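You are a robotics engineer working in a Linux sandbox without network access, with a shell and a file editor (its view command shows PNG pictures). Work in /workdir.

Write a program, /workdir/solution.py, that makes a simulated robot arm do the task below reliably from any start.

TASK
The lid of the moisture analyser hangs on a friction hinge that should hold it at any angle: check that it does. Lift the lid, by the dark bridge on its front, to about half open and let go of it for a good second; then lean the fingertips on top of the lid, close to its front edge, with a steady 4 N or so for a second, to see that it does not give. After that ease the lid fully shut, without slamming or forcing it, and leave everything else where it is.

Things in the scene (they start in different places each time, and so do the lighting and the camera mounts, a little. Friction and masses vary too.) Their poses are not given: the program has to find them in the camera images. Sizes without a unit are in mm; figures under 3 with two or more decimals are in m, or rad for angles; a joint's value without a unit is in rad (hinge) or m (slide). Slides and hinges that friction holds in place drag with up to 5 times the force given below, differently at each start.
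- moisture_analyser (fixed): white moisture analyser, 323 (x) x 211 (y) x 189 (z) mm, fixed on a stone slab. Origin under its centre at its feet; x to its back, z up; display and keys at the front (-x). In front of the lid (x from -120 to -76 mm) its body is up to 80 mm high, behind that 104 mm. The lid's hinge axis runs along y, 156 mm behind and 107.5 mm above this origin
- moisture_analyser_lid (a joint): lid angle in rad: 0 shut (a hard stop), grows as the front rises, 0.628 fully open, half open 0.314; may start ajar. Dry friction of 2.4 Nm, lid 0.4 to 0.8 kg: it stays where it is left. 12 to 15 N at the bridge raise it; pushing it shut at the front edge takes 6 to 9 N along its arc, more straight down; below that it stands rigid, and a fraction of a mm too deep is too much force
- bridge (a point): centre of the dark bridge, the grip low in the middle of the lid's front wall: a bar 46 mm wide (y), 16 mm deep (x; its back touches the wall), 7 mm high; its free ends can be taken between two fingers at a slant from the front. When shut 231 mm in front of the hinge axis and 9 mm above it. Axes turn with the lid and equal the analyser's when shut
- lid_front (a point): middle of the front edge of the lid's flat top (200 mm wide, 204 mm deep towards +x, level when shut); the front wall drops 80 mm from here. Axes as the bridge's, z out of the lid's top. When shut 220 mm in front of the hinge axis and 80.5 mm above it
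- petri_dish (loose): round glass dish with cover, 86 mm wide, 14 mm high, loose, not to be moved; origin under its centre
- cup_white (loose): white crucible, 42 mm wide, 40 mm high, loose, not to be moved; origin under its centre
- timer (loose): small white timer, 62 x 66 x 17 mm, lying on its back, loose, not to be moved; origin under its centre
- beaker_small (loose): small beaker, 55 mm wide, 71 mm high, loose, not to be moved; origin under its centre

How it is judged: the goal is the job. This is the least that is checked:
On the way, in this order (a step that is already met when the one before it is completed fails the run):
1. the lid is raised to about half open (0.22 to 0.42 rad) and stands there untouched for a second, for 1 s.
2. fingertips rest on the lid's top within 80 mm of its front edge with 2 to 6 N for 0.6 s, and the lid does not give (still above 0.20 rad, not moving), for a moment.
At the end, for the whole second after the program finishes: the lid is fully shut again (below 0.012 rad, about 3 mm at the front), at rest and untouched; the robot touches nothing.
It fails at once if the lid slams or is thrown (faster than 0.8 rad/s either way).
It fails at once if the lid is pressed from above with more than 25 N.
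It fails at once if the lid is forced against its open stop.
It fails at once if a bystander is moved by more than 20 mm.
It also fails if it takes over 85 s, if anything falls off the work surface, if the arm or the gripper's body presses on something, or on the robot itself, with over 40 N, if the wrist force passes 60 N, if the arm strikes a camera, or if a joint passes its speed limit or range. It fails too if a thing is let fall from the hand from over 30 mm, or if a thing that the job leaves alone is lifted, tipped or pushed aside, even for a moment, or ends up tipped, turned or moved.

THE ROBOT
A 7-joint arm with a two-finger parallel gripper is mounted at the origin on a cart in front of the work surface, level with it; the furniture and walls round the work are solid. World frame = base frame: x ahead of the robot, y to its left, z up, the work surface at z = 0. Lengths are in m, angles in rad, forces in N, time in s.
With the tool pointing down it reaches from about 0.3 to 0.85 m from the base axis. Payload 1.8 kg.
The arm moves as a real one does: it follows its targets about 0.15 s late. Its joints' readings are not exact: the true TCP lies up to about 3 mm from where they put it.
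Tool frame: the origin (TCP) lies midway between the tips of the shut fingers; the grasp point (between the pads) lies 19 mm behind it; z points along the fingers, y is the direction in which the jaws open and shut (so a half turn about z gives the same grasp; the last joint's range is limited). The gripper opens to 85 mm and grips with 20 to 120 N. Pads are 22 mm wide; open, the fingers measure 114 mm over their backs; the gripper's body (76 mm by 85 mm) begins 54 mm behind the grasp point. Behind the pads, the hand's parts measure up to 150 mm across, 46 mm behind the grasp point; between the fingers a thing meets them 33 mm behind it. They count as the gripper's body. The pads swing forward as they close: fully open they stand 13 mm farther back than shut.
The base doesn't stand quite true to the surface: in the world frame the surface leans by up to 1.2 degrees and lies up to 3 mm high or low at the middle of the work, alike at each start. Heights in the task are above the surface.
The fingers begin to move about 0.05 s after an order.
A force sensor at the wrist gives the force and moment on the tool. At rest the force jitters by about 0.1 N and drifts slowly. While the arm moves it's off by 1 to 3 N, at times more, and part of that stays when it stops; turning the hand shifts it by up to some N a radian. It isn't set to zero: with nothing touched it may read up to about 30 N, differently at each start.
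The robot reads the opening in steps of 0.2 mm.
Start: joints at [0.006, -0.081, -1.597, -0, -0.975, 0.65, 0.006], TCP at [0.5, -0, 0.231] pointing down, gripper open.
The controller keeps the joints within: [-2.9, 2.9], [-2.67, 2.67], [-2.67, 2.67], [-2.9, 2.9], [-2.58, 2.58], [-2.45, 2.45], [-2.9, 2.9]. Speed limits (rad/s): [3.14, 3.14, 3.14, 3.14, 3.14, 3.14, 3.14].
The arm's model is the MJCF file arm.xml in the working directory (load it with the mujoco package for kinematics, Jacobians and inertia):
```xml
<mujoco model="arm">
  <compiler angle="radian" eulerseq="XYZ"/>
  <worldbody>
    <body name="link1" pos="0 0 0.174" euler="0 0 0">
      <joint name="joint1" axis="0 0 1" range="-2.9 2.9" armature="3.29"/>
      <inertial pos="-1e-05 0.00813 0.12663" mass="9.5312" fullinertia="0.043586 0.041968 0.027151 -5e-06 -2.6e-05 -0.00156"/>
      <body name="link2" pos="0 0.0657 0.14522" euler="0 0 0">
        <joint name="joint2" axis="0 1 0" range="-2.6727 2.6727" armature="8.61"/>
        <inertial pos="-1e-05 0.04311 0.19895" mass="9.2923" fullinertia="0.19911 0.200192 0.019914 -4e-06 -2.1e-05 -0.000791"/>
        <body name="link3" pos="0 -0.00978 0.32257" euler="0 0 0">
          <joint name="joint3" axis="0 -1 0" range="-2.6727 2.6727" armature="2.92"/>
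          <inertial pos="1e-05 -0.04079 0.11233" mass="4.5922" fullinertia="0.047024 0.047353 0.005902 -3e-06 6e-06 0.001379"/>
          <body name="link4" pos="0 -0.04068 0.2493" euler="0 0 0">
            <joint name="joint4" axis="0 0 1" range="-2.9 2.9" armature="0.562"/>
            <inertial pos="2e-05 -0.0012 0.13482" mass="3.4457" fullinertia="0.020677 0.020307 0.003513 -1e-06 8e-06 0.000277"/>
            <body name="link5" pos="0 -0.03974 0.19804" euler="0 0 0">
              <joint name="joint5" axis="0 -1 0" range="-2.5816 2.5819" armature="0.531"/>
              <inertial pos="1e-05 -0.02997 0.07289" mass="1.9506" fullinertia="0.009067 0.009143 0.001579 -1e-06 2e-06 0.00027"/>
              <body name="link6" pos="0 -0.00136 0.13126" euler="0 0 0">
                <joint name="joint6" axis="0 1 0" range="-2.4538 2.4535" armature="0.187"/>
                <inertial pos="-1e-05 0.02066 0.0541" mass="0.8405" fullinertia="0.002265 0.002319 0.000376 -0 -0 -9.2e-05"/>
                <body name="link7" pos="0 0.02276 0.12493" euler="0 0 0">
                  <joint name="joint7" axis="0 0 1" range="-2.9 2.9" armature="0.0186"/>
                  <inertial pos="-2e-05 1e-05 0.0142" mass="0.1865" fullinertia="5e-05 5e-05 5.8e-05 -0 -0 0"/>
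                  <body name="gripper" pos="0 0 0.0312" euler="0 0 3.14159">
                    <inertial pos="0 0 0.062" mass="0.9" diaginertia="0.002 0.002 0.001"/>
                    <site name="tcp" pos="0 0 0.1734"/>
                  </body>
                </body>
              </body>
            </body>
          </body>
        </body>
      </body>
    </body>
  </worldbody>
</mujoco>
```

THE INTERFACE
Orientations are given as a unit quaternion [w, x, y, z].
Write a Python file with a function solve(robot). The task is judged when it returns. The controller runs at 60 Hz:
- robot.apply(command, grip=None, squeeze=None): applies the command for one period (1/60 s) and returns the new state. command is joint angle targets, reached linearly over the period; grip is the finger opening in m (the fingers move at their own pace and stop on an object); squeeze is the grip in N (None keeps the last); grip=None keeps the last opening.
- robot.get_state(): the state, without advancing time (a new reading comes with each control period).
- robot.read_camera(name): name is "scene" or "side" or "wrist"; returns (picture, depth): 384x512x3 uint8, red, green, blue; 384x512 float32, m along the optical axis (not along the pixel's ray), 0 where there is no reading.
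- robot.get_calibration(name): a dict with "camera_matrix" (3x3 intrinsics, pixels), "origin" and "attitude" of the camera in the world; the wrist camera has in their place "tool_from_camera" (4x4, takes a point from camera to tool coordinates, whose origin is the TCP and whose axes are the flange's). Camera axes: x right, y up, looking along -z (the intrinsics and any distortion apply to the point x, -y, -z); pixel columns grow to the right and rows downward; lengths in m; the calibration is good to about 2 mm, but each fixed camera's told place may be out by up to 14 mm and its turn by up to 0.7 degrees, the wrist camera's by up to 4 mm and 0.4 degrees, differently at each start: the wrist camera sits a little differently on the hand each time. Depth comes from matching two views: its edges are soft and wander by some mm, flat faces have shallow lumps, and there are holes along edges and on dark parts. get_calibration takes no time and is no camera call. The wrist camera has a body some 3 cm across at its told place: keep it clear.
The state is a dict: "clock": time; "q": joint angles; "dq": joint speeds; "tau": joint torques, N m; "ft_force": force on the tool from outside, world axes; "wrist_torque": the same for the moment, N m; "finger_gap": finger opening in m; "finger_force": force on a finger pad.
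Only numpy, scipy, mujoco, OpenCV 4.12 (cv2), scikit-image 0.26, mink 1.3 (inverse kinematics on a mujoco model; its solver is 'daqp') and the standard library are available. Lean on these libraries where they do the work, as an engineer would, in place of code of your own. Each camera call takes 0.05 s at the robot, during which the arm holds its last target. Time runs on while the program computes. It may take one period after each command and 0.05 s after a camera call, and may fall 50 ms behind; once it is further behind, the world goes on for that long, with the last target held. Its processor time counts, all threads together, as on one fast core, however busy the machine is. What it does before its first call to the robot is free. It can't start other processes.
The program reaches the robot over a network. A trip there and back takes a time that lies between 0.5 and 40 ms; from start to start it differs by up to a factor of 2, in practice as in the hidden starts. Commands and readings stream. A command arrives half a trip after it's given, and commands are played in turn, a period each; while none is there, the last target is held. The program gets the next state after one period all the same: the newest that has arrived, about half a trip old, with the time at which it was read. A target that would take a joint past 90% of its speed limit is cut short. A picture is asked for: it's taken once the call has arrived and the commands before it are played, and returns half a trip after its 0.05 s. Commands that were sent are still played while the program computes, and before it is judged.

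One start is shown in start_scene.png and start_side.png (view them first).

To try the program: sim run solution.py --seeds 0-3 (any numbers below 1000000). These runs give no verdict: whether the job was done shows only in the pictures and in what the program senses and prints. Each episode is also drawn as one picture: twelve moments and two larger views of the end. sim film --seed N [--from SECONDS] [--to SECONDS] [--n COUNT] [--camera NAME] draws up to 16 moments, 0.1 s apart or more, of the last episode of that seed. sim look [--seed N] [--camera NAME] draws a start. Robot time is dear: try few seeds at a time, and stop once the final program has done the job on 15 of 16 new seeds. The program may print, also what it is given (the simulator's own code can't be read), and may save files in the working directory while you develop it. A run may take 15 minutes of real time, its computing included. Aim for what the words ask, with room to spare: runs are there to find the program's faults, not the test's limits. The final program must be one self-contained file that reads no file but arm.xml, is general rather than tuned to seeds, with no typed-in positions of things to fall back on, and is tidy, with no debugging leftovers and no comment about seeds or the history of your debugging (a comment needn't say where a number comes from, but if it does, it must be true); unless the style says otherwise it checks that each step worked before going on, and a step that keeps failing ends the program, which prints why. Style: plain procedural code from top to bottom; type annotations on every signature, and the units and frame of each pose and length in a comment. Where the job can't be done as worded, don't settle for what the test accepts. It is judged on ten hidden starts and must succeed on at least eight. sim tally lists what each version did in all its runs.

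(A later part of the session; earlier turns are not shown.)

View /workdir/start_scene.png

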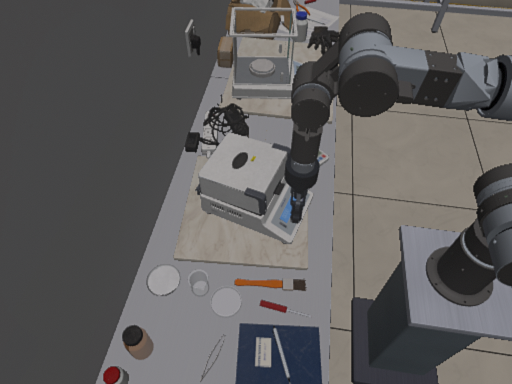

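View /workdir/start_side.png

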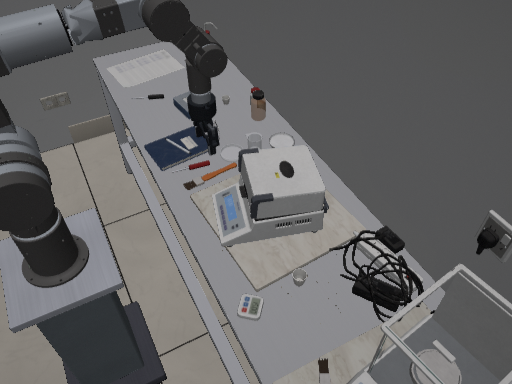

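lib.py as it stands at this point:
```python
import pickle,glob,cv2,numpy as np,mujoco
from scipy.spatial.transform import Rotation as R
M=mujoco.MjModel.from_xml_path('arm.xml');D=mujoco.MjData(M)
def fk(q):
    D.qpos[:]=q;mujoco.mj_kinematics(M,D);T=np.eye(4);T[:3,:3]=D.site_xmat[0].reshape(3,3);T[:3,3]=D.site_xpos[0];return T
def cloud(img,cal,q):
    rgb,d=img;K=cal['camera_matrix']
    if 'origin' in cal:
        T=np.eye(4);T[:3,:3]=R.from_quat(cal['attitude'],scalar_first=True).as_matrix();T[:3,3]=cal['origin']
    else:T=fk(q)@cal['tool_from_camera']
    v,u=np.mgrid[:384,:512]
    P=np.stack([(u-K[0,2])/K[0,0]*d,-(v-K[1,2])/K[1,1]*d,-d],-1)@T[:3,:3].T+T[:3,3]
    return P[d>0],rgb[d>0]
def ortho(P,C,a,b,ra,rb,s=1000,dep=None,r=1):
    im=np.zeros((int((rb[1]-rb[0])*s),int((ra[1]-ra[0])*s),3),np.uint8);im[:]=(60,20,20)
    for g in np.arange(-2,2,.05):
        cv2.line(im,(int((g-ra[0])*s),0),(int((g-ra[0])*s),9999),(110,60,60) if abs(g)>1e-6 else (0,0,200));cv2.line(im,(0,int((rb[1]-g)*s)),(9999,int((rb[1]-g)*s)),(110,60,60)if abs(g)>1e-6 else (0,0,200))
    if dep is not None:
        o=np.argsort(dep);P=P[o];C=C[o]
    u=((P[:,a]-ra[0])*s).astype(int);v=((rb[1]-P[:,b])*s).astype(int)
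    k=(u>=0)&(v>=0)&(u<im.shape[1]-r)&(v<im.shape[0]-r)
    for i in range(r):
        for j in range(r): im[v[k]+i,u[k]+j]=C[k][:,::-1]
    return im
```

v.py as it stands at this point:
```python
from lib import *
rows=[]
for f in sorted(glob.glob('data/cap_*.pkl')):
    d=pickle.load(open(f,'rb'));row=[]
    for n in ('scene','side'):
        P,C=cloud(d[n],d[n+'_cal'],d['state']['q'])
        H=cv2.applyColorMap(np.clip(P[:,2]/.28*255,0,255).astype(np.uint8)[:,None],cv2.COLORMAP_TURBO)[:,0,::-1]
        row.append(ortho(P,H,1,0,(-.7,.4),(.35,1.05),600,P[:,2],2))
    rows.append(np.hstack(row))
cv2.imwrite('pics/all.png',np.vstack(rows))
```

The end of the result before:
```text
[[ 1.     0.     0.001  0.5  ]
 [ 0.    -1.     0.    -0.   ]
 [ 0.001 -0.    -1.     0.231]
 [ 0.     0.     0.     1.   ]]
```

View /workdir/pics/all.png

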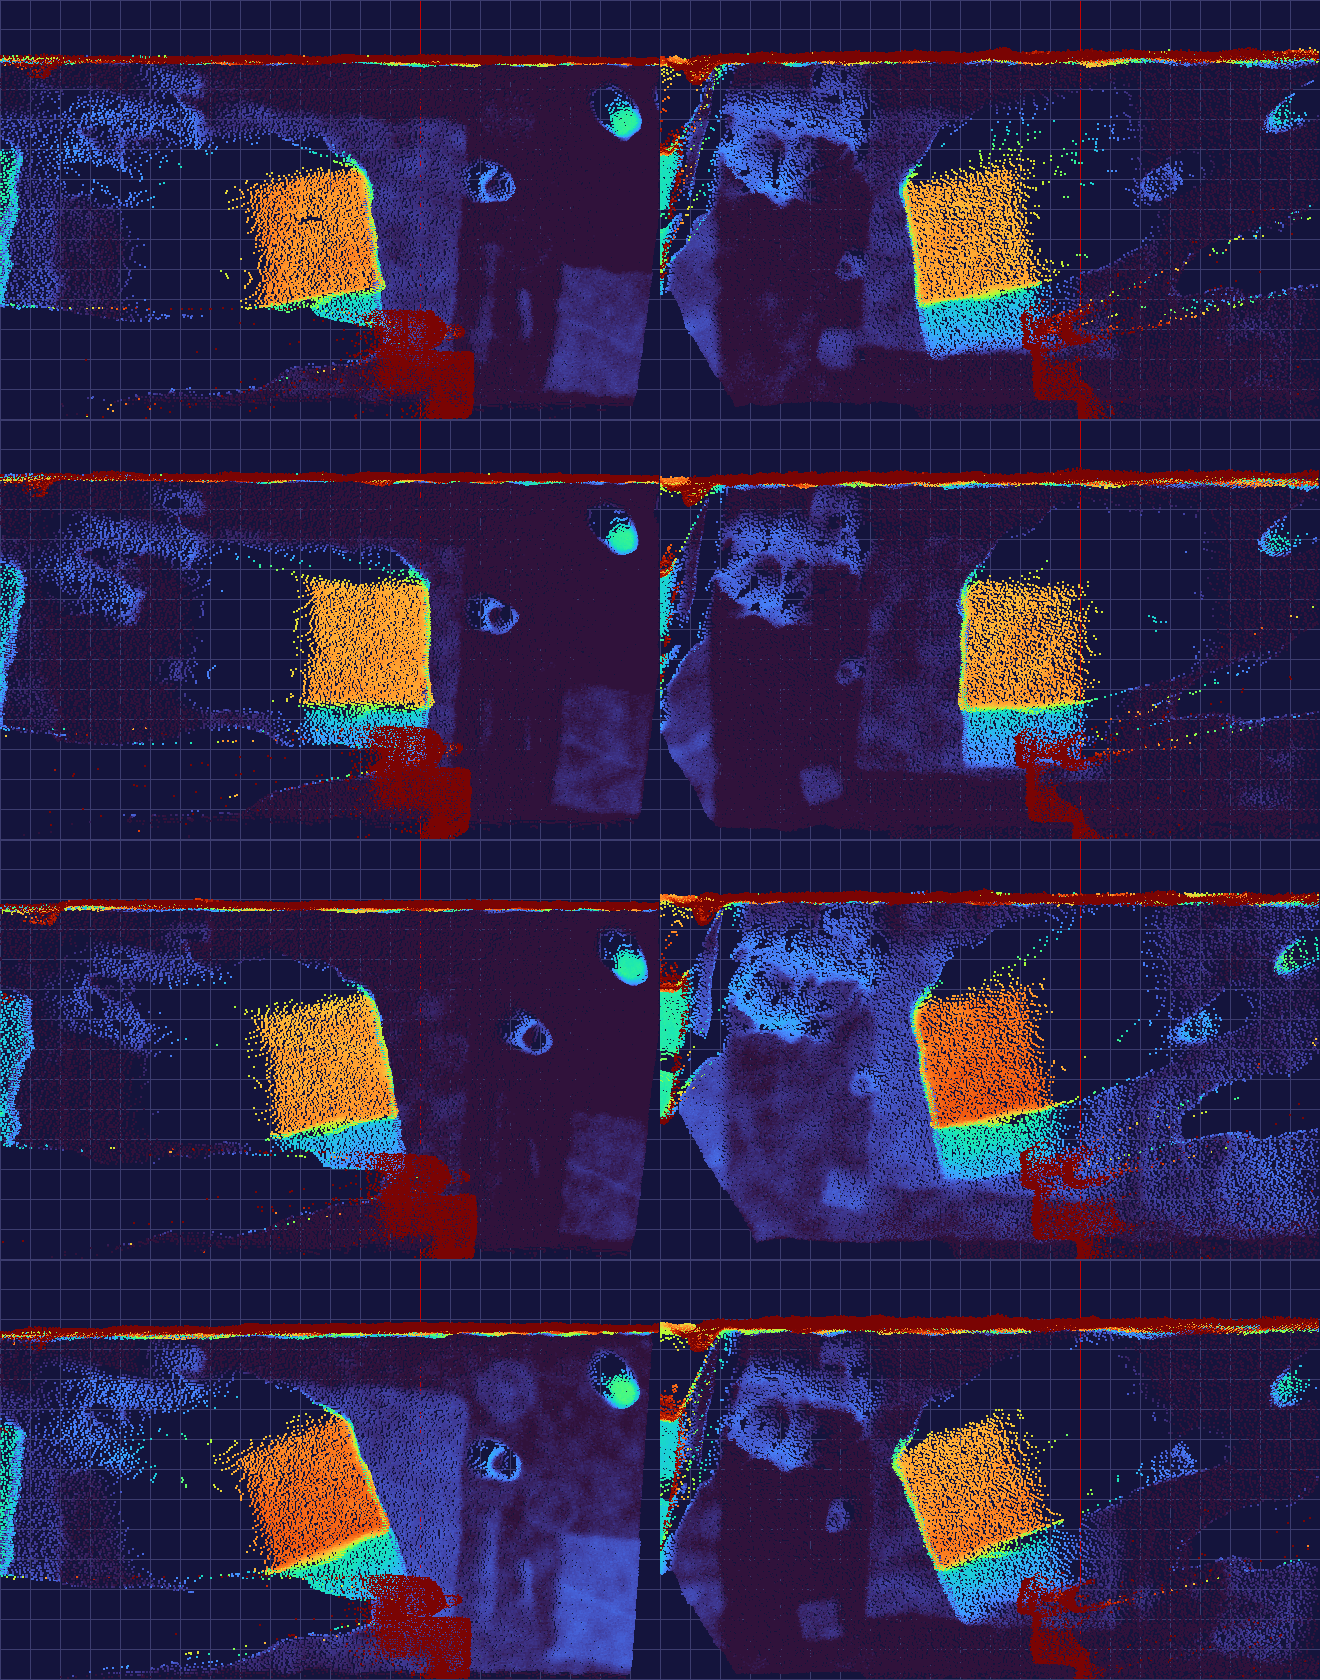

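```bash
cd /workdir; cat > ik.py <<'E'
from lib import *
import mink,time
cfg=mink.Configuration(M)
q0=np.array([0.006, -0.081, -1.597, -0, -0.975, 0.65, 0.006])
ft=mink.FrameTask('tcp','site',1.0,0.3,lm_damping=1e-3);pt=mink.PostureTask(M,2e-3);pt.set_target(q0)
lim=[mink.ConfigurationLimit(M)]
def pose(p,yaw,al):
    T=np.eye(4);T[:3,:3]=(R.from_euler('z',yaw)*R.from_euler('y',al-np.pi/2)).as_matrix()@np.diag([1,-1,-1]);T[:3,3]=p;return T
def go(A,B,n=100):
    from scipy.spatial.transform import Slerp
    s=Slerp([0,1],R.from_matrix([A[:3,:3],B[:3,:3]]));mx=0;sv=9
    for t in np.linspace(0,1,n):
        T=np.eye(4);T[:3,:3]=s(t).as_matrix();T[:3,3]=A[:3,3]*(1-t)+B[:3,3]*t
        ft.set_target(mink.SE3.from_matrix(T));qq=cfg.q.copy()
        for i in range(2): cfg.integrate_inplace(mink.solve_ik(cfg,[ft,pt],1,'daqp',limits=lim),1)
        mx=max(mx,abs(cfg.q-qq).max()*n);J=cfg.get_frame_jacobian('tcp','site').copy();J[3:]*=.3;sv=min(sv,np.linalg.svd(J)[1][-1])
    return cfg.q.round(2),round(mx,2),round(sv,3),np.linalg.norm(ft.compute_error(cfg)).round(5)
for al in (45,55):
  for p,yaw in (((.55,-.1,.135),0),((.55,-.15,.135),0.1),((.53,-.1,.135),-.45),((.6,-.2,.135),-.35)):
    cfg.update(q0);A=fk(q0);a=np.radians(al);p=np.array(p);f=np.array([np.cos(yaw),np.sin(yaw),0])
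    print(al,p,yaw)
    for B in (pose(p-.09*f+[0,0,.12],yaw,np.radians(60)),pose(p,yaw,a),pose(p+[0,0,.07]+.014*f,yaw,a+.314),pose(p+[0,0,.16]+.05*f,yaw,np.pi/2)):
        print('  ',*go(A,B));A=B
E
time python ik.py
```

```text
45 [ 0.55  -0.1    0.135] 0
   [-0.39 -0.74 -2.13  0.2  -1.01  0.25 -0.4 ] 0.77 0.079 0.00011
   [-0.4  -0.63 -2.46  0.49 -0.57  0.06 -0.7 ] 0.84 0.049 0.00025
   [-0.26 -0.33 -1.96  0.13 -0.81  0.25 -0.3 ] 0.71 0.049 7e-05
   [-0.16  0.21 -1.19 -0.   -0.87  0.87 -0.16] 0.81 0.096 5e-05
45 [ 0.55  -0.15   0.135] 0.1
   [-0.64 -0.63 -2.07  0.35 -0.96  0.35 -0.76] 1.17 0.096 0.00014
   [-0.63 -0.5  -2.39  0.75 -0.53  0.23 -1.16] 0.76 0.072 0.00027
   [-0.42 -0.27 -1.91  0.26 -0.8   0.3  -0.59] 0.82 0.072 0.0001
   [-0.23  0.23 -1.17 -0.   -0.86  0.88 -0.33] 0.79 0.105 6e-05
45 [ 0.53  -0.1    0.135] -0.45
   [ 0.15 -0.77 -2.16 -0.3  -1.04  0.27  0.62] 0.9 0.083 0.00013
   [ 0.14 -0.69 -2.54 -0.65 -0.58  0.12  0.97] 0.84 0.06 0.00026
   [-0.05 -0.38 -2.   -0.2  -0.84  0.25  0.46] 0.73 0.06 8e-05
   [-0.2   0.15 -1.25 -0.   -0.9   0.84  0.25] 0.79 0.096 4e-05
45 [ 0.6   -0.2    0.135] -0.35
   [-0.28 -0.51 -2.01 -0.04 -0.89  0.23  0.07] 0.51 0.087 6e-05
   [-0.28 -0.32 -2.24 -0.12 -0.56 -0.13  0.17] 0.43 0.034 0.0001
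   [-0.3  -0.11 -1.78 -0.03 -0.73  0.27  0.06] 0.5 0.034 3e-05
   [-0.32  0.43 -0.96 -0.   -0.77  0.99  0.03] 0.93 0.102 9e-05
55 [ 0.55  -0.1    0.135] 0
   [-0.39 -0.74 -2.13  0.2  -1.01  0.25 -0.4 ] 0.77 0.079 0.00011
   [-0.32 -0.45 -2.24  0.26 -0.72  0.07 -0.45] 0.4 0.065 0.00013
   [-0.22 -0.16 -1.77  0.07 -0.85  0.4  -0.23] 0.49 0.065 4e-05
   [-0.16  0.21 -1.19 -0.   -0.87  0.87 -0.16] 0.61 0.124 5e-05
55 [ 0.55  -0.15   0.135] 0.1
   [-0.64 -0.63 -2.07  0.35 -0.96  0.35 -0.76] 1.17 0.096 0.00014
   [-0.52 -0.36 -2.18  0.46 -0.68  0.18 -0.85] 0.37 0.08 0.00018
   [-0.35 -0.12 -1.73  0.13 -0.84  0.43 -0.47] 0.61 0.08 6e-05
   [-0.23  0.23 -1.17 -0.   -0.86  0.88 -0.33] 0.6 0.124 6e-05
55 [ 0.53  -0.1    0.135] -0.45
   [ 0.15 -0.77 -2.16 -0.3  -1.04  0.27  0.62] 0.9 0.083 0.00013
   [ 0.05 -0.5  -2.3  -0.38 -0.74  0.09  0.68] 0.39 0.07 0.00016
   [-0.11 -0.21 -1.82 -0.1  -0.87  0.39  0.36] 0.56 0.07 4e-05
   [-0.2   0.15 -1.25 -0.   -0.9   0.84  0.25] 0.59 0.122 4e-05
55 [ 0.6   -0.2    0.135] -0.35
   [-0.28 -0.51 -2.01 -0.04 -0.89  0.23  0.07] 0.51 0.087 6e-05
   [-0.29 -0.2  -2.06 -0.05 -0.64  0.04  0.09] 0.39 0.064 6e-05
   [-0.31  0.05 -1.58 -0.01 -0.77  0.45  0.04] 0.51 0.064 1e-05
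   [-0.32  0.43 -0.96 -0.   -0.77  0.99  0.03] 0.68 0.109 9e-05

real	0m4.900s
user	0m5.337s
sys	0m0.203s
```

```bash
cd /workdir; cat > base.py <<'E'
import cv2, mink, mujoco, numpy as np, pickle, time
from scipy import ndimage
from scipy.spatial.transform import Rotation, Slerp
DT=1/60
MODEL=mujoco.MjModel.from_xml_path('arm.xml');DATA=mujoco.MjData(MODEL)
CONFIG=mink.Configuration(MODEL)
TOOL=mink.FrameTask('tcp','site',1.0,0.3,lm_damping=1e-3);POST=mink.PostureTask(MODEL,1e-3)
LIM=[mink.ConfigurationLimit(MODEL)]
def fk(q):
    DATA.qpos[:]=q;mujoco.mj_kinematics(MODEL,DATA);T=np.eye(4);T[:3,:3]=DATA.site_xmat[0].reshape(3,3);T[:3,3]=DATA.site_xpos[0];return T
def cloud(d,cal,q):
    K=cal['camera_matrix']
    if 'origin' in cal:
        T=np.eye(4);T[:3,:3]=Rotation.from_quat(cal['attitude'],scalar_first=True).as_matrix();T[:3,3]=cal['origin']
    else:T=fk(q)@cal['tool_from_camera']
    v,u=np.mgrid[:384,:512]
    P=np.stack([(u-K[0,2])/K[0,0]*d,-(v-K[1,2])/K[1,1]*d,-d],-1)@T[:3,:3].T+T[:3,3]
    return P[d>0]
def coarse(P):
    cell=0.008
    P=P[(P[:,0]>.2)&(P[:,0]<1.1)&(abs(P[:,1])<.7)&(P[:,2]>.035)&(P[:,2]<.3)]
    top=P[P[:,2]>.175]
    ij=((top[:,:2]-[.2,-.7])/cell).astype(int)
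    g=np.zeros((120,180),np.uint8);g[ij[:,0],ij[:,1]]=1
    g=ndimage.binary_opening(ndimage.binary_closing(g),np.ones((5,5)))
    lab,n=ndimage.label(g);best=None
    for k in range(1,n+1):
        pts=top[lab[ij[:,0],ij[:,1]]==k]
        c,sz,a=cv2.minAreaRect(pts[:,:2].astype(np.float32))
        e=abs(np.array(sz)-.21).max()
        if best is None or e<best[0]: best=(e,np.array(c),np.radians(a),np.median(pts[:,2]),sz)
    e,c,a,z,sz=best;sc=[]
    for k in range(4):
        y=a+k*np.pi/2;L=(P[:,:2]-c)@np.array([[np.cos(y),-np.sin(y)],[np.sin(y),np.cos(y)]])
        sc.append(np.sum((L[:,0]<-.135)&(L[:,0]>-.19)&(abs(L[:,1])<.08)&(P[:,2]<z-.08)&(P[:,2]>z-.16)))
    y=a+np.argmax(sc)*np.pi/2;y=(y+np.pi)%(2*np.pi)-np.pi
    print(e,c,y,z,sz,sc)
    return c,y,z
def pose(p,yaw,al):
    T=np.eye(4);T[:3,:3]=(Rotation.from_euler('z',yaw)*Rotation.from_euler('y',al-np.pi/2)).as_matrix()@np.diag([1,-1,-1]);T[:3,3]=p;return T
LOG=[]
def step(robot,T,grip=None,squeeze=None):
    TOOL.set_target(mink.SE3.from_matrix(T))
    CONFIG.integrate_inplace(mink.solve_ik(CONFIG,[TOOL,POST],1,'daqp',limits=LIM),1)
    s=robot.apply(CONFIG.q,grip,squeeze);LOG.append((CONFIG.q.copy(),s));return s
def move(robot,B,dur,grip=None):
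    A=fk(CONFIG.q);s=Slerp([0,1],Rotation.from_matrix([A[:3,:3],B[:3,:3]]))
    for t in np.linspace(0,1,int(dur*60)):
        t=t**3*(10-15*t+6*t*t)
        T=np.eye(4);T[:3,:3]=s(t).as_matrix();T[:3,3]=A[:3,3]*(1-t)+B[:3,3]*t
        st=step(robot,T,grip)
    return st
E
cat > v.py <<'E'
from base import *
import glob
for f in sorted(glob.glob('data/cap_*.pkl')):
    d=pickle.load(open(f,'rb'))
    coarse(np.vstack([cloud(d[n][1],d[n+'_cal'],0) for n in ('side','scene')]))
E
python v.py
cat base.py > e1.py; cat >> e1.py <<'E'
def solve(robot):
    s=robot.get_state();CONFIG.update(s['q']);POST.set_target(s['q'])
    c,yaw,z=coarse(np.vstack([cloud(robot.read_camera(n)[1],robot.get_calibration(n),0) for n in ('side','scene')]))
    f=np.array([np.cos(yaw),np.sin(yaw),0]);edge=np.array([*c,z])-.102*f;up=np.array([0,0,1.])
    out=[]
    for B in (pose(edge-.07*f+.06*up,yaw,np.radians(65)),pose(edge-.06*f-.02*up,yaw,np.radians(50))):
        move(robot,B,2.5);s=move(robot,B,1)
        out.append((robot.read_camera('wrist'),robot.get_calibration('wrist'),s['q']))
        print(fk(s['q'])[:3,3]-B[:3,3],s['q']-CONFIG.q)
    move(robot,B,1,0.0)
    out.append((robot.read_camera('wrist'),robot.get_calibration('wrist'),s['q']))
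    pickle.dump((out,LOG,(c,yaw,z)),open(f'data/e1_{time.time_ns()}.pkl','wb'))
E
sim run e1.py --seeds 0-3
```

```text
0.03368201196193696 [ 0.66089344 -0.1862984 ] -0.16830019614226543 0.198351963986024 (0.24368201196193695, 0.21481044590473175) [np.int64(0), np.int64(23), np.int64(0), np.int64(1051)]
0.012812592983245857 [ 0.67847908 -0.09394019] -0.026105769743555385 0.1957811486713863 (0.22281259298324585, 0.21401472389698029) [np.int64(0), np.int64(16), np.int64(0), np.int64(1385)]
0.02304544389247895 [ 0.68855035 -0.16093341] -0.17555384800331453 0.20207403365959603 (0.2292344868183136, 0.23304544389247894) [np.int64(5), np.int64(7), np.int64(0), np.int64(1473)]
0.025925808548927315 [ 0.66874158 -0.18341811] -0.36239949902856594 0.20703802027811735 (0.2359258085489273, 0.2256871908903122) [np.int64(0), np.int64(3), np.int64(1), np.int64(1439)]
seed 0: ran (9.64 s)
  peaks (forces smoothed over 0.04 s; joint_speed as a share of its limit): {'wrist_N': 0.85, 'joint_speed': 0.1}
  printed:
    0.029703968167305 [ 0.66620052 -0.19210412] -0.40562446773331473 0.2072921470153537 (0.239703968167305, 0.2266962230205536) [np.int64(1), np.int64(17), np.int64(0), np.int64(1451)]
    [ 2.08681746e-06 -3.61986204e-07  1.27133009e-06] [3.91597078e-07 3.65516919e-06 3.72820316e-06 7.34517186e-07
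     3.16127449e-07 3.42128701e-06 1.19098135e-05]
    [ 1.16296083e-05 -2.41400495e-06  1.06598300e-05] [-2.01142907e-06  1.68254616e-06  6.96906325e-06  2.21172877e-06
      6.62436911e-06 -1.39595679e-05 -2.58248857e-06]
seed 1: ran (9.68 s)
  peaks (forces smoothed over 0.04 s; joint_speed as a share of its limit): {'wrist_N': 0.85, 'joint_speed': 0.1}
  printed:
    0.019478105902671822 [ 0.6784724  -0.09723911] -0.035116708449894674 0.1957009353922607 (0.22947810590267181, 0.21227173507213593) [np.int64(0), np.int64(14), np.int64(0), np.int64(1392)]
    [3.07589377e-06 1.93853524e-06 1.20953338e-06] [ 4.65073423e-07  2.78242455e-06  2.26529675e-06  1.99448933e-06
      5.42481711e-07  1.43820854e-06 -2.70783668e-06]
    [ 1.53455676e-05 -5.22694011e-06  1.39623571e-05] [ 4.20871934e-06  2.93280689e-06  9.81477301e-06 -1.26661246e-05
      8.72759841e-06 -2.39198165e-05  4.38087998e-06]
seed 2: ran (9.7 s)
  peaks (forces smoothed over 0.04 s; joint_speed as a share of its limit): {'wrist_N': 0.85, 'joint_speed': 0.09}
  printed:
    0.02256540298461915 [ 0.68818104 -0.15936133] -0.1653317036332087 0.20132642642902643 (0.22349943220615387, 0.23256540298461914) [np.int64(12), np.int64(31), np.int64(0), np.int64(1507)]
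    [1.59971071e-06 7.53905991e-07 3.67114977e-08] [ 5.16234492e-07  3.80165891e-06  2.39629848e-06 -8.60410122e-07
     -1.11830852e-06  2.24632560e-06 -1.47141149e-06]
    [ 1.60557783e-05 -2.55662830e-06  1.47683456e-05] [ 3.54547821e-06  1.98391963e-06  8.93560740e-06 -2.43560948e-06
      2.29361618e-05 -4.57248781e-06  3.90300097e-06]
seed 3: ran (9.7 s)
  peaks (forces smoothed over 0.04 s; joint_speed as a share of its limit): {'wrist_N': 0.85, 'joint_speed': 0.11}
  printed:
    0.01140228748321534 [ 0.6591562  -0.18219957] -0.11183252575904312 0.1993655384435714 (0.22140228748321533, 0.21431154012680054) [np.int64(0), np.int64(33), np.int64(1), np.int64(996)]
    [ 3.56337818e-07  1.06989828e-06 -1.28402727e-06] [-8.76488365e-07  4.11384909e-06  1.52946027e-06 -2.41308231e-06
     -3.74003770e-06  3.42569104e-06 -1.67767632e-07]
    [ 1.47410429e-05 -6.45111886e-06  1.15142337e-05] [ 4.98656499e-06  5.06536717e-06  7.71701651e-06 -9.51655696e-06
     -1.15107605e-05 -5.61198966e-05  4.96283633e-06]
seed 0 drawn, picture: /workdir/pics/film_8_0.png
seed 1 drawn, picture: /workdir/pics/film_8_1.png
seed 2 drawn, picture: /workdir/pics/film_8_2.png
seed 3 drawn, picture: /workdir/pics/film_8_3.png
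4 run
```

```bash
cd /workdir; cat > v.py <<'E'
from lib import *
rows=[]
for f in sorted(glob.glob('data/e1_*.pkl')):
    out,LOG,c=pickle.load(open(f,'rb'))
    d=out[1][0][1]
    rows.append(np.hstack([out[0][0][0][...,::-1],out[2][0][0][...,::-1],cv2.applyColorMap(np.clip(d/.4*255,0,255).astype(np.uint8),cv2.COLORMAP_TURBO)]))
cv2.imwrite('pics/all.png',np.vstack(rows))
E
python v.py; python -c "import matplotlib"
```

View /workdir/pics/all.png

```text
Traceback (most recent call last):
  File "<string>", line 1, in <module>
    import matplotlib
ModuleNotFoundError: No module named 'matplotlib'
```

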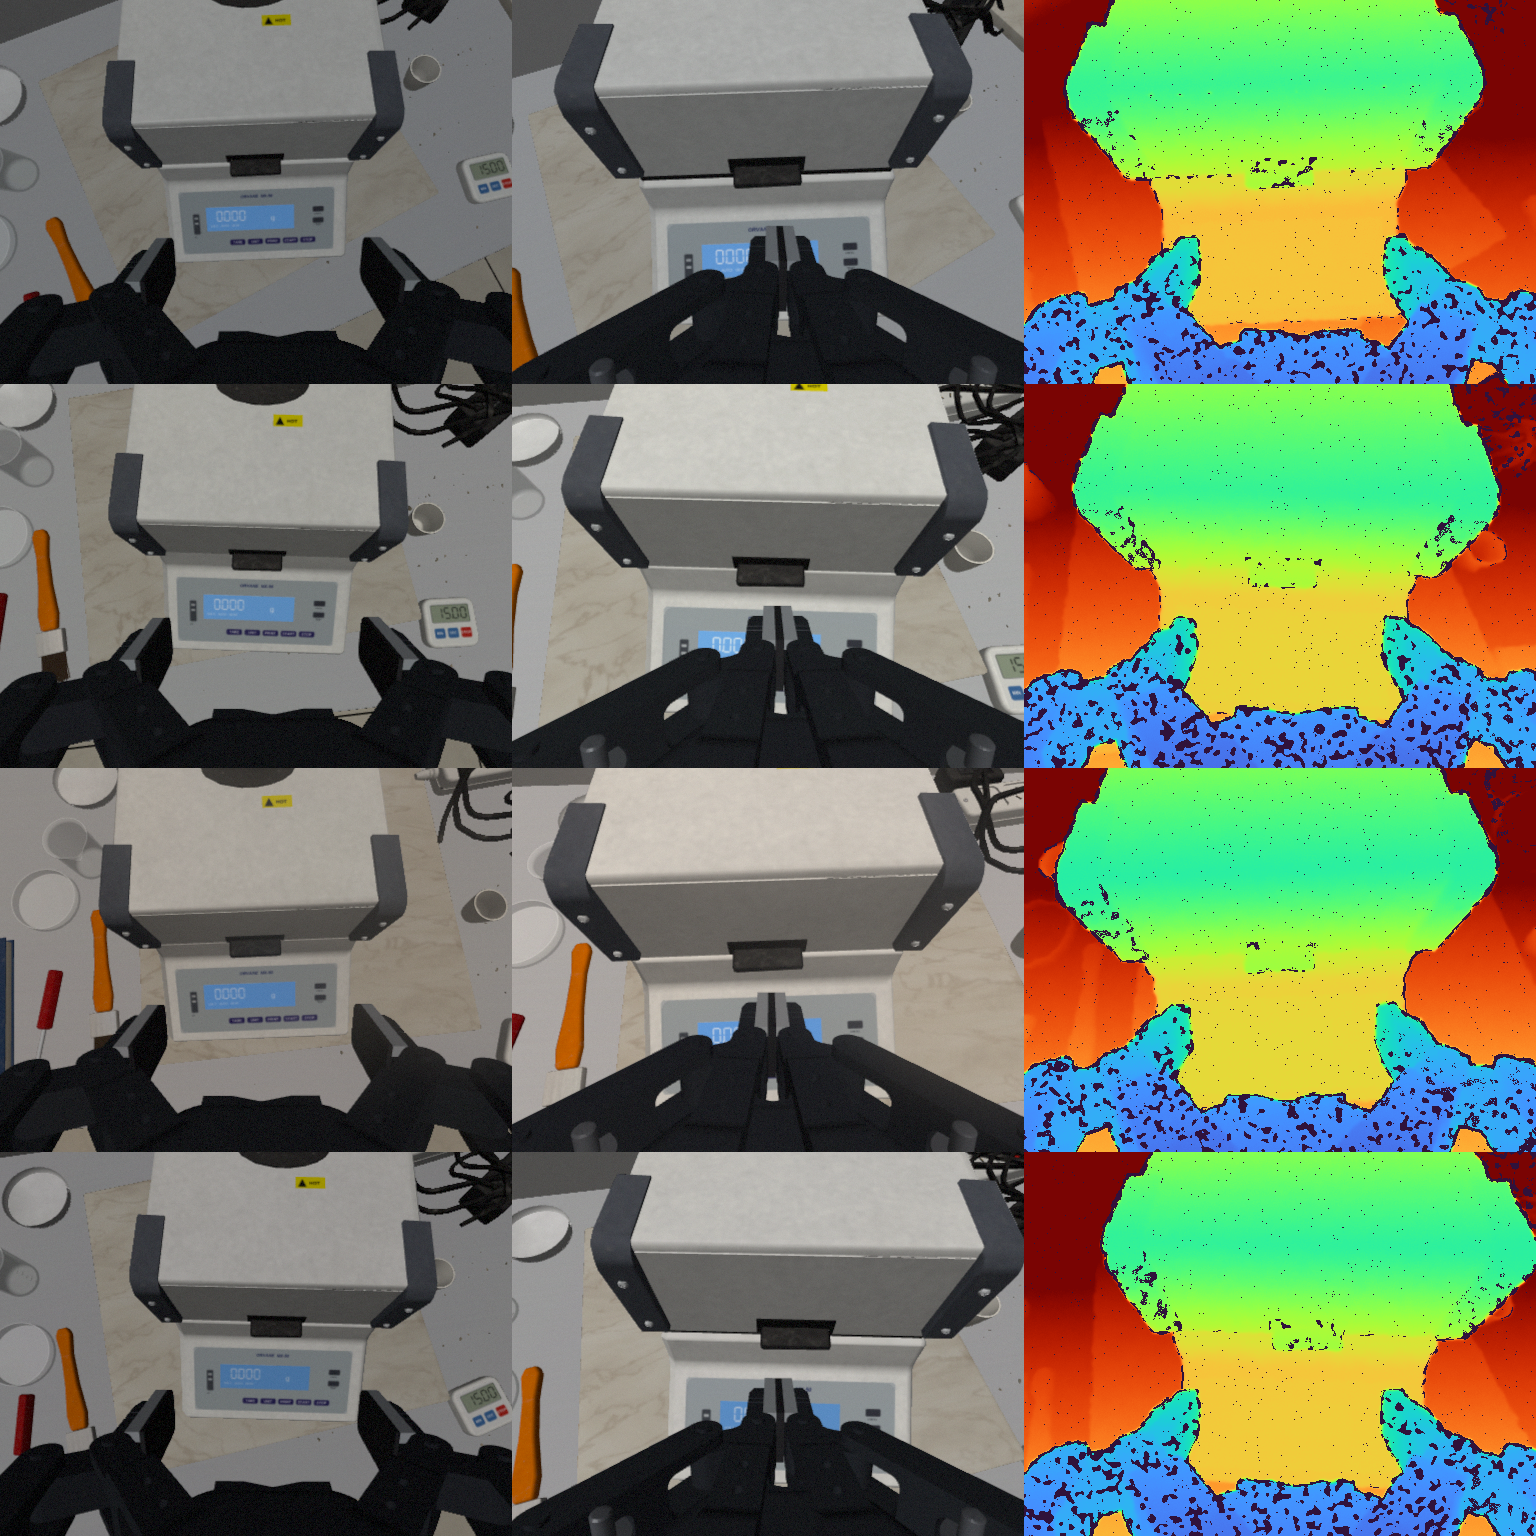

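```bash
cd /workdir; cat > v.py <<'E'
from lib import *
def plane(P,n,tol=(.012,.005,.003,.002)):
    c=np.median(P,0)
    for t in tol:
        Q=P[abs((P-c)@n)<t];c=Q.mean(0);w,V=np.linalg.eigh(np.cov(Q.T));n=V[:,0]*np.sign(V[:,0]@n)
    return c,n,np.sqrt(w[0]),len(Q)
rows=[]
for f in sorted(glob.glob('data/e1_*.pkl')):
    out,LOG,(c,yaw,z)=pickle.load(open(f,'rb'));row=[]
    for o in out[:2]:
        P,C=cloud(*o);Rm=R.from_euler('z',yaw).as_matrix();e=np.array([*c,z])-.102*Rm[:,0]
        for it in range(2):
            L=(P-e)@Rm
            t=plane(P[(L[:,0]>.02)&(L[:,0]<.11)&(abs(L[:,1])<.07)&(abs(L[:,2])<.03)],Rm[:,2])
            w=plane(P[(abs(L[:,0])<.025)&(abs(L[:,1])<.065)&(L[:,2]<-.015)&(L[:,2]>-.055)],Rm[:,0])
            y=np.cross(t[1],w[1]);y/=np.linalg.norm(y);x=np.cross(y,t[1]);Rm=np.c_[x,y,t[1]]
            e=np.linalg.solve(np.array([t[1],w[1],y]),[t[1]@t[0],w[1]@w[0],y@e])
        print(e.round(4),R.from_matrix(Rm).as_euler('ZYX').round(4),'perp',(t[1]@w[1]).round(4),t[2:],w[2:])
        L=(P-e)@Rm
        k=(abs(L[:,1])<.015)|((abs(L[:,1])>.04)&(abs(L[:,1])<.06));CC=np.where((abs(L[:,1])<.015)[:,None],[255,255,0],[0,255,255]).astype(np.uint8)
        a=ortho(L[k],CC[k],0,2,(-.1,.05),(-.15,.01),2500)
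        # slab
        k=(L[:,2]<-.17)&(L[:,2]>-.23)&(abs(L[:,1])<.17)&(L[:,0]>-.05)
        s=plane(P[k],np.array([0,0,1.]));print('   slab',(s[1]@Rm).round(4),s[1].round(4),((e-s[0])@s[1]).round(4),s[2:])
    k=L[:,2]>-.1
    rows.append(np.hstack([a,ortho(L[k],C[k],1,2,(-.13,.13),(-.15,.01),2500,-L[k,0],2),ortho(L[k],C[k],1,0,(-.13,.13),(-.08,.08),2500,L[k,2],2)]))
cv2.imwrite('pics/all.png',np.vstack(rows))
E
python v.py
```

View /workdir/pics/all.png

```text
[ 0.5819 -0.1554  0.2221] [-0.3671  0.0806 -0.0068] perp -0.0367 (np.float64(0.0006112454360801992), 17506) (np.float64(0.0006359001532708626), 3451)
   slab [-0.0706 -0.0028  0.9975] [1.080e-02 2.000e-04 9.999e-01] 0.2038 (np.float64(0.0008254618909289716), 4063)
[ 0.5812 -0.1551  0.2215] [-0.3673  0.0839 -0.0082] perp -0.0352 (np.float64(0.0004508510099250889), 13691) (np.float64(0.0005787769577280209), 10051)
   slab [-0.071  -0.0031  0.9975] [1.380e-02 1.000e-04 9.999e-01] 0.204 (np.float64(0.0007791481273591936), 5360)
[ 0.5545 -0.1703  0.2096] [-0.1416  0.0159 -0.006 ] perp -0.0455 (np.float64(0.000644088995708828), 20765) (np.float64(0.000577963394494096), 2531)
   slab [-0.0084 -0.0032  1.    ] [0.0077 0.0016 1.    ] 0.1902 (np.float64(0.0007925916097627317), 3500)
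[ 0.5533 -0.1701  0.21  ] [-0.1434  0.0192 -0.0065] perp -0.0361 (np.float64(0.00048049699189249876), 19723) (np.float64(0.0005295480794066964), 8530)
   slab [-0.0073 -0.0029  1.    ] [0.0122 0.0019 0.9999] 0.1905 (np.float64(0.000758770407859466), 4523)
[ 0.5714 -0.0936  0.2125] [ 0.0002  0.0363 -0.0057] perp -0.0412 (np.float64(0.0006423393744127671), 21496) (np.float64(0.0005712175931034151), 2799)
   slab [-0.0241 -0.002   0.9997] [0.0122 0.0036 0.9999] 0.1937 (np.float64(0.000805799760031182), 2952)
[ 0.5709 -0.0936  0.2122] [ 0.002   0.0411 -0.0063] perp -0.0371 (np.float64(0.0004647786298250879), 18701) (np.float64(0.0005167504246565272), 9608)
   slab [-0.026  -0.0019  0.9997] [0.0151 0.0045 0.9999] 0.194 (np.float64(0.0007677207369447913), 3878)
[ 0.5879 -0.1424  0.217 ] [-0.1975  0.0681 -0.012 ] perp -0.0268 (np.float64(0.0006250941939243476), 19941) (np.float64(0.0006100570800903283), 3064)
   slab [-0.0566 -0.004   0.9984] [0.0128 0.0056 0.9999] 0.2024 (np.float64(0.0008190516743256972), 3921)
[ 0.5883 -0.1425  0.217 ] [-0.1982  0.0708 -0.0108] perp -0.0373 (np.float64(0.0004521781182399055), 16453) (np.float64(0.0005563190846213155), 10031)
   slab [-0.0592 -0.0038  0.9982] [0.0127 0.0045 0.9999] 0.2026 (np.float64(0.0007764982950836776), 5038)
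```

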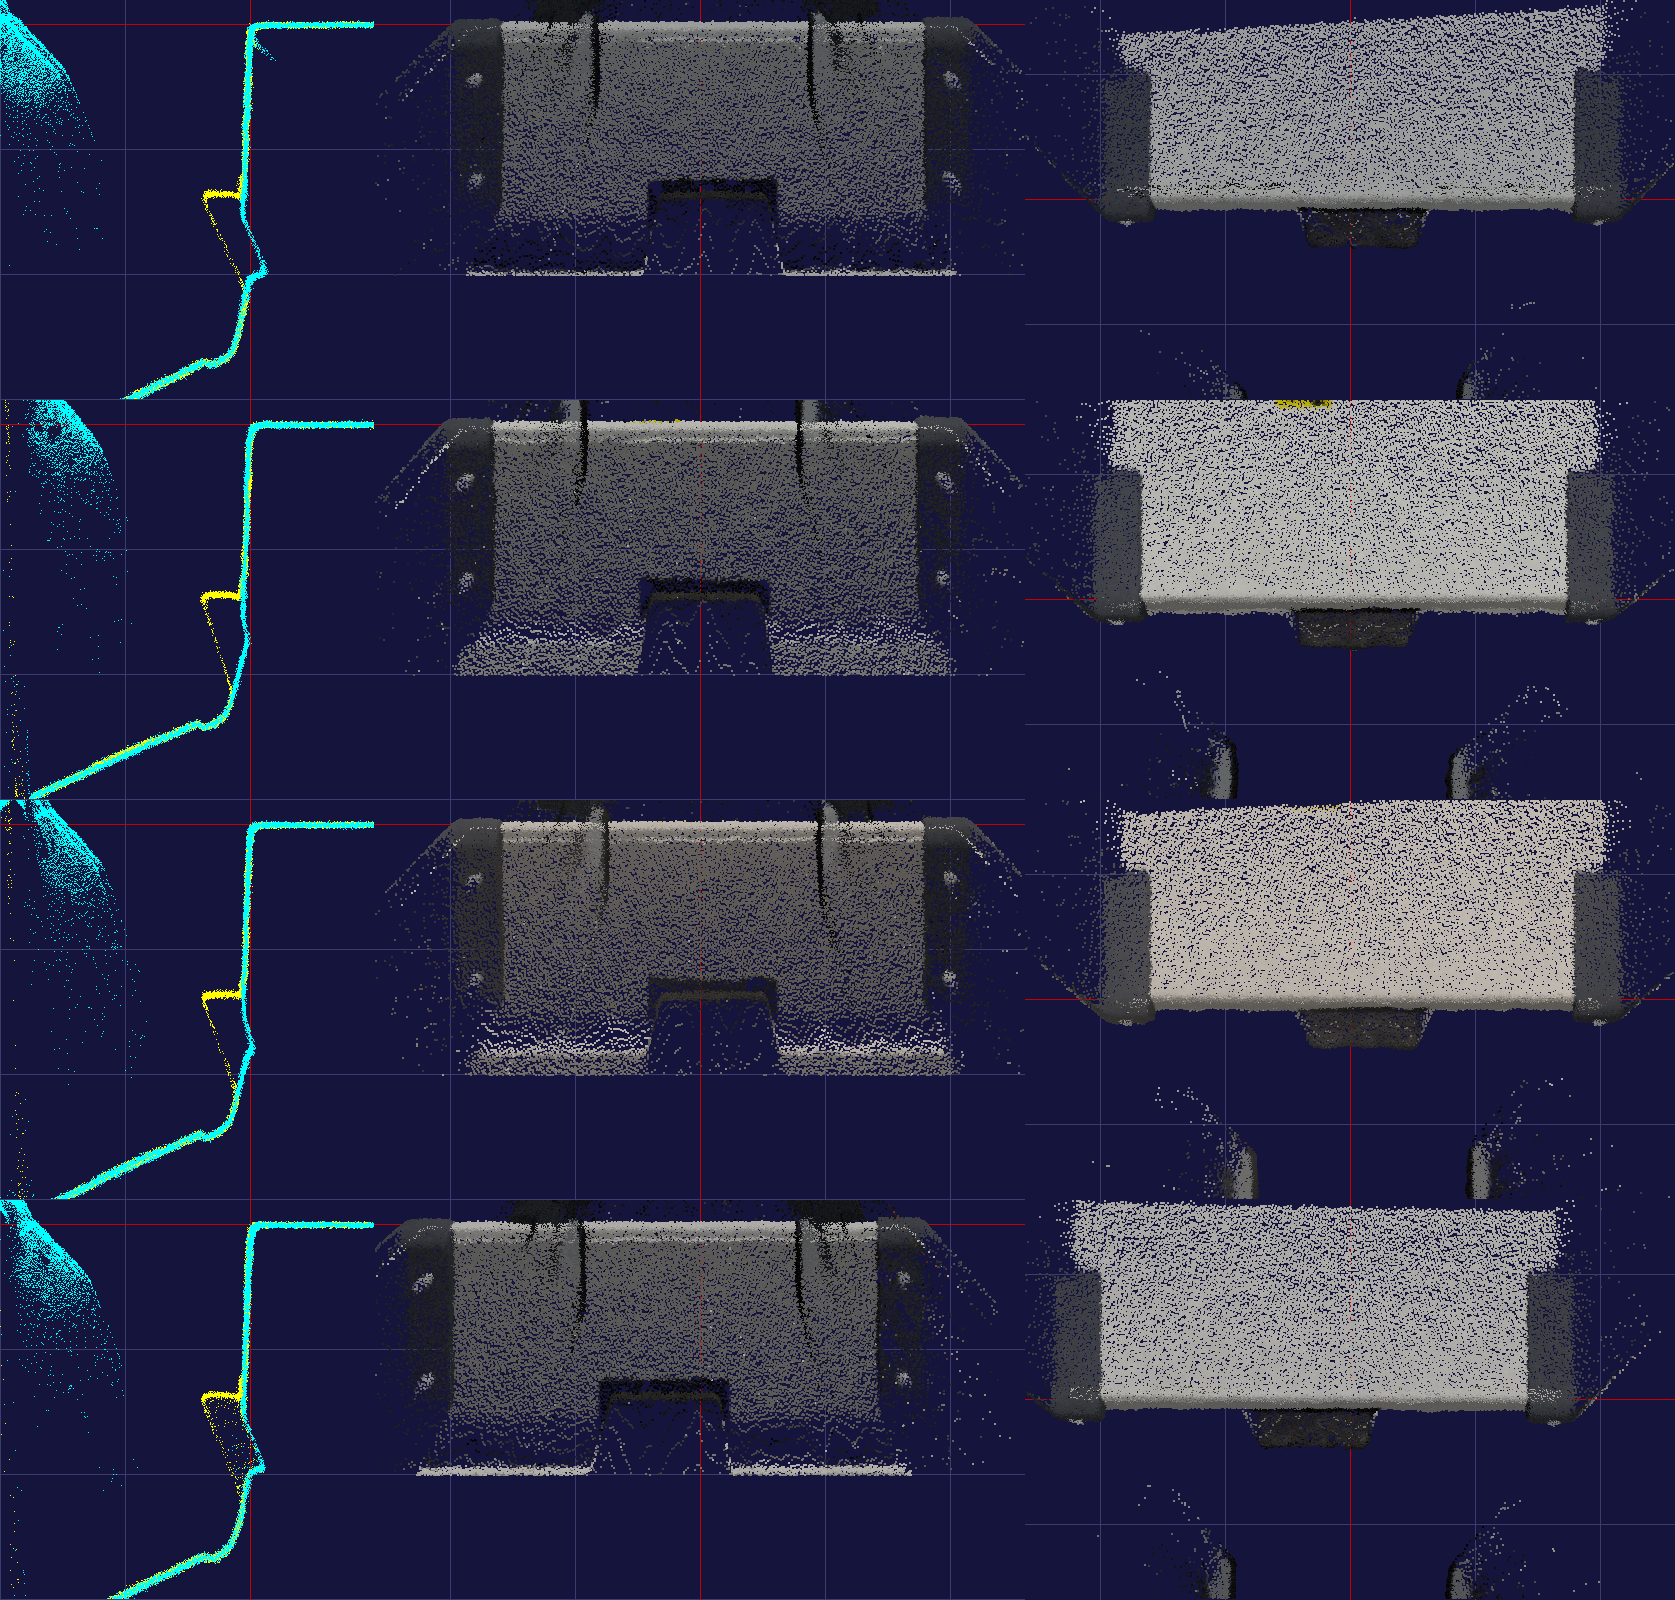

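```bash
cd /workdir; cat >> lib.py <<'E'
def plot(t,Y,title,W=1500,H=230,ylim=None):
    Y=np.array(Y).reshape(len(t),-1);im=np.full((H,W,3),255,np.uint8);lo,hi=ylim or (Y.min(),Y.max());hi=max(hi,lo+1e-9)
    X=(40+(t-t[0])/(t[-1]-t[0])*(W-50))
    st=10**np.floor(np.log10((hi-lo)/3));st*=5 if (hi-lo)/st>15 else 2 if (hi-lo)/st>8 else 1
    yy=lambda y:H-15-(y-lo)/(hi-lo)*(H-30)
    for g in np.arange(np.ceil(lo/st)*st,hi,st):
        cv2.line(im,(40,int(yy(g))),(W,int(yy(g))),(220,220,220));cv2.putText(im,f'{g:.3g}' if abs(g)>1e-9 else '0',(0,int(yy(g))+4),0,.4,(0,0,0))
    for g in np.arange(np.ceil(t[0]),t[-1],1 if t[-1]-t[0]<30 else 2):
        x=int(np.interp(g,t,X));cv2.line(im,(x,0),(x,H),(220,220,220));cv2.putText(im,f'{g:.0f}',(x,H-2),0,.4,(0,0,0))
    for i,c in zip(range(Y.shape[1]),[(0,0,220),(0,150,0),(220,0,0),(0,0,0),(200,0,200),(0,170,200),(200,170,0)]):
        cv2.polylines(im,[np.c_[X,yy(Y[:,i])].astype(np.int32)],False,c)
    cv2.putText(im,title,(50,14),0,.5,(0,0,0));return im
E
cat > v.py <<'E'
from lib import *
rows=[]
for f in sorted(glob.glob('data/e1_*.pkl')):
    out,LOG,_=pickle.load(open(f,'rb'))
    t=np.array([s['clock'] for q,s in LOG]);F=np.array([s['ft_force'] for q,s in LOG])
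    rows.append(plot(t,F-F[:5].mean(0),'F'))
rows.append(plot(t,[1e3*(fk(s['q'])[:3,3]-fk(q)[:3,3]) for q,s in LOG],'err'))
rows.append(plot(t,[s['finger_gap']*1e3 for q,s in LOG],'gap'))
cv2.imwrite('pics/all.png',np.vstack(rows))
E
python v.py
```

View /workdir/pics/all.png

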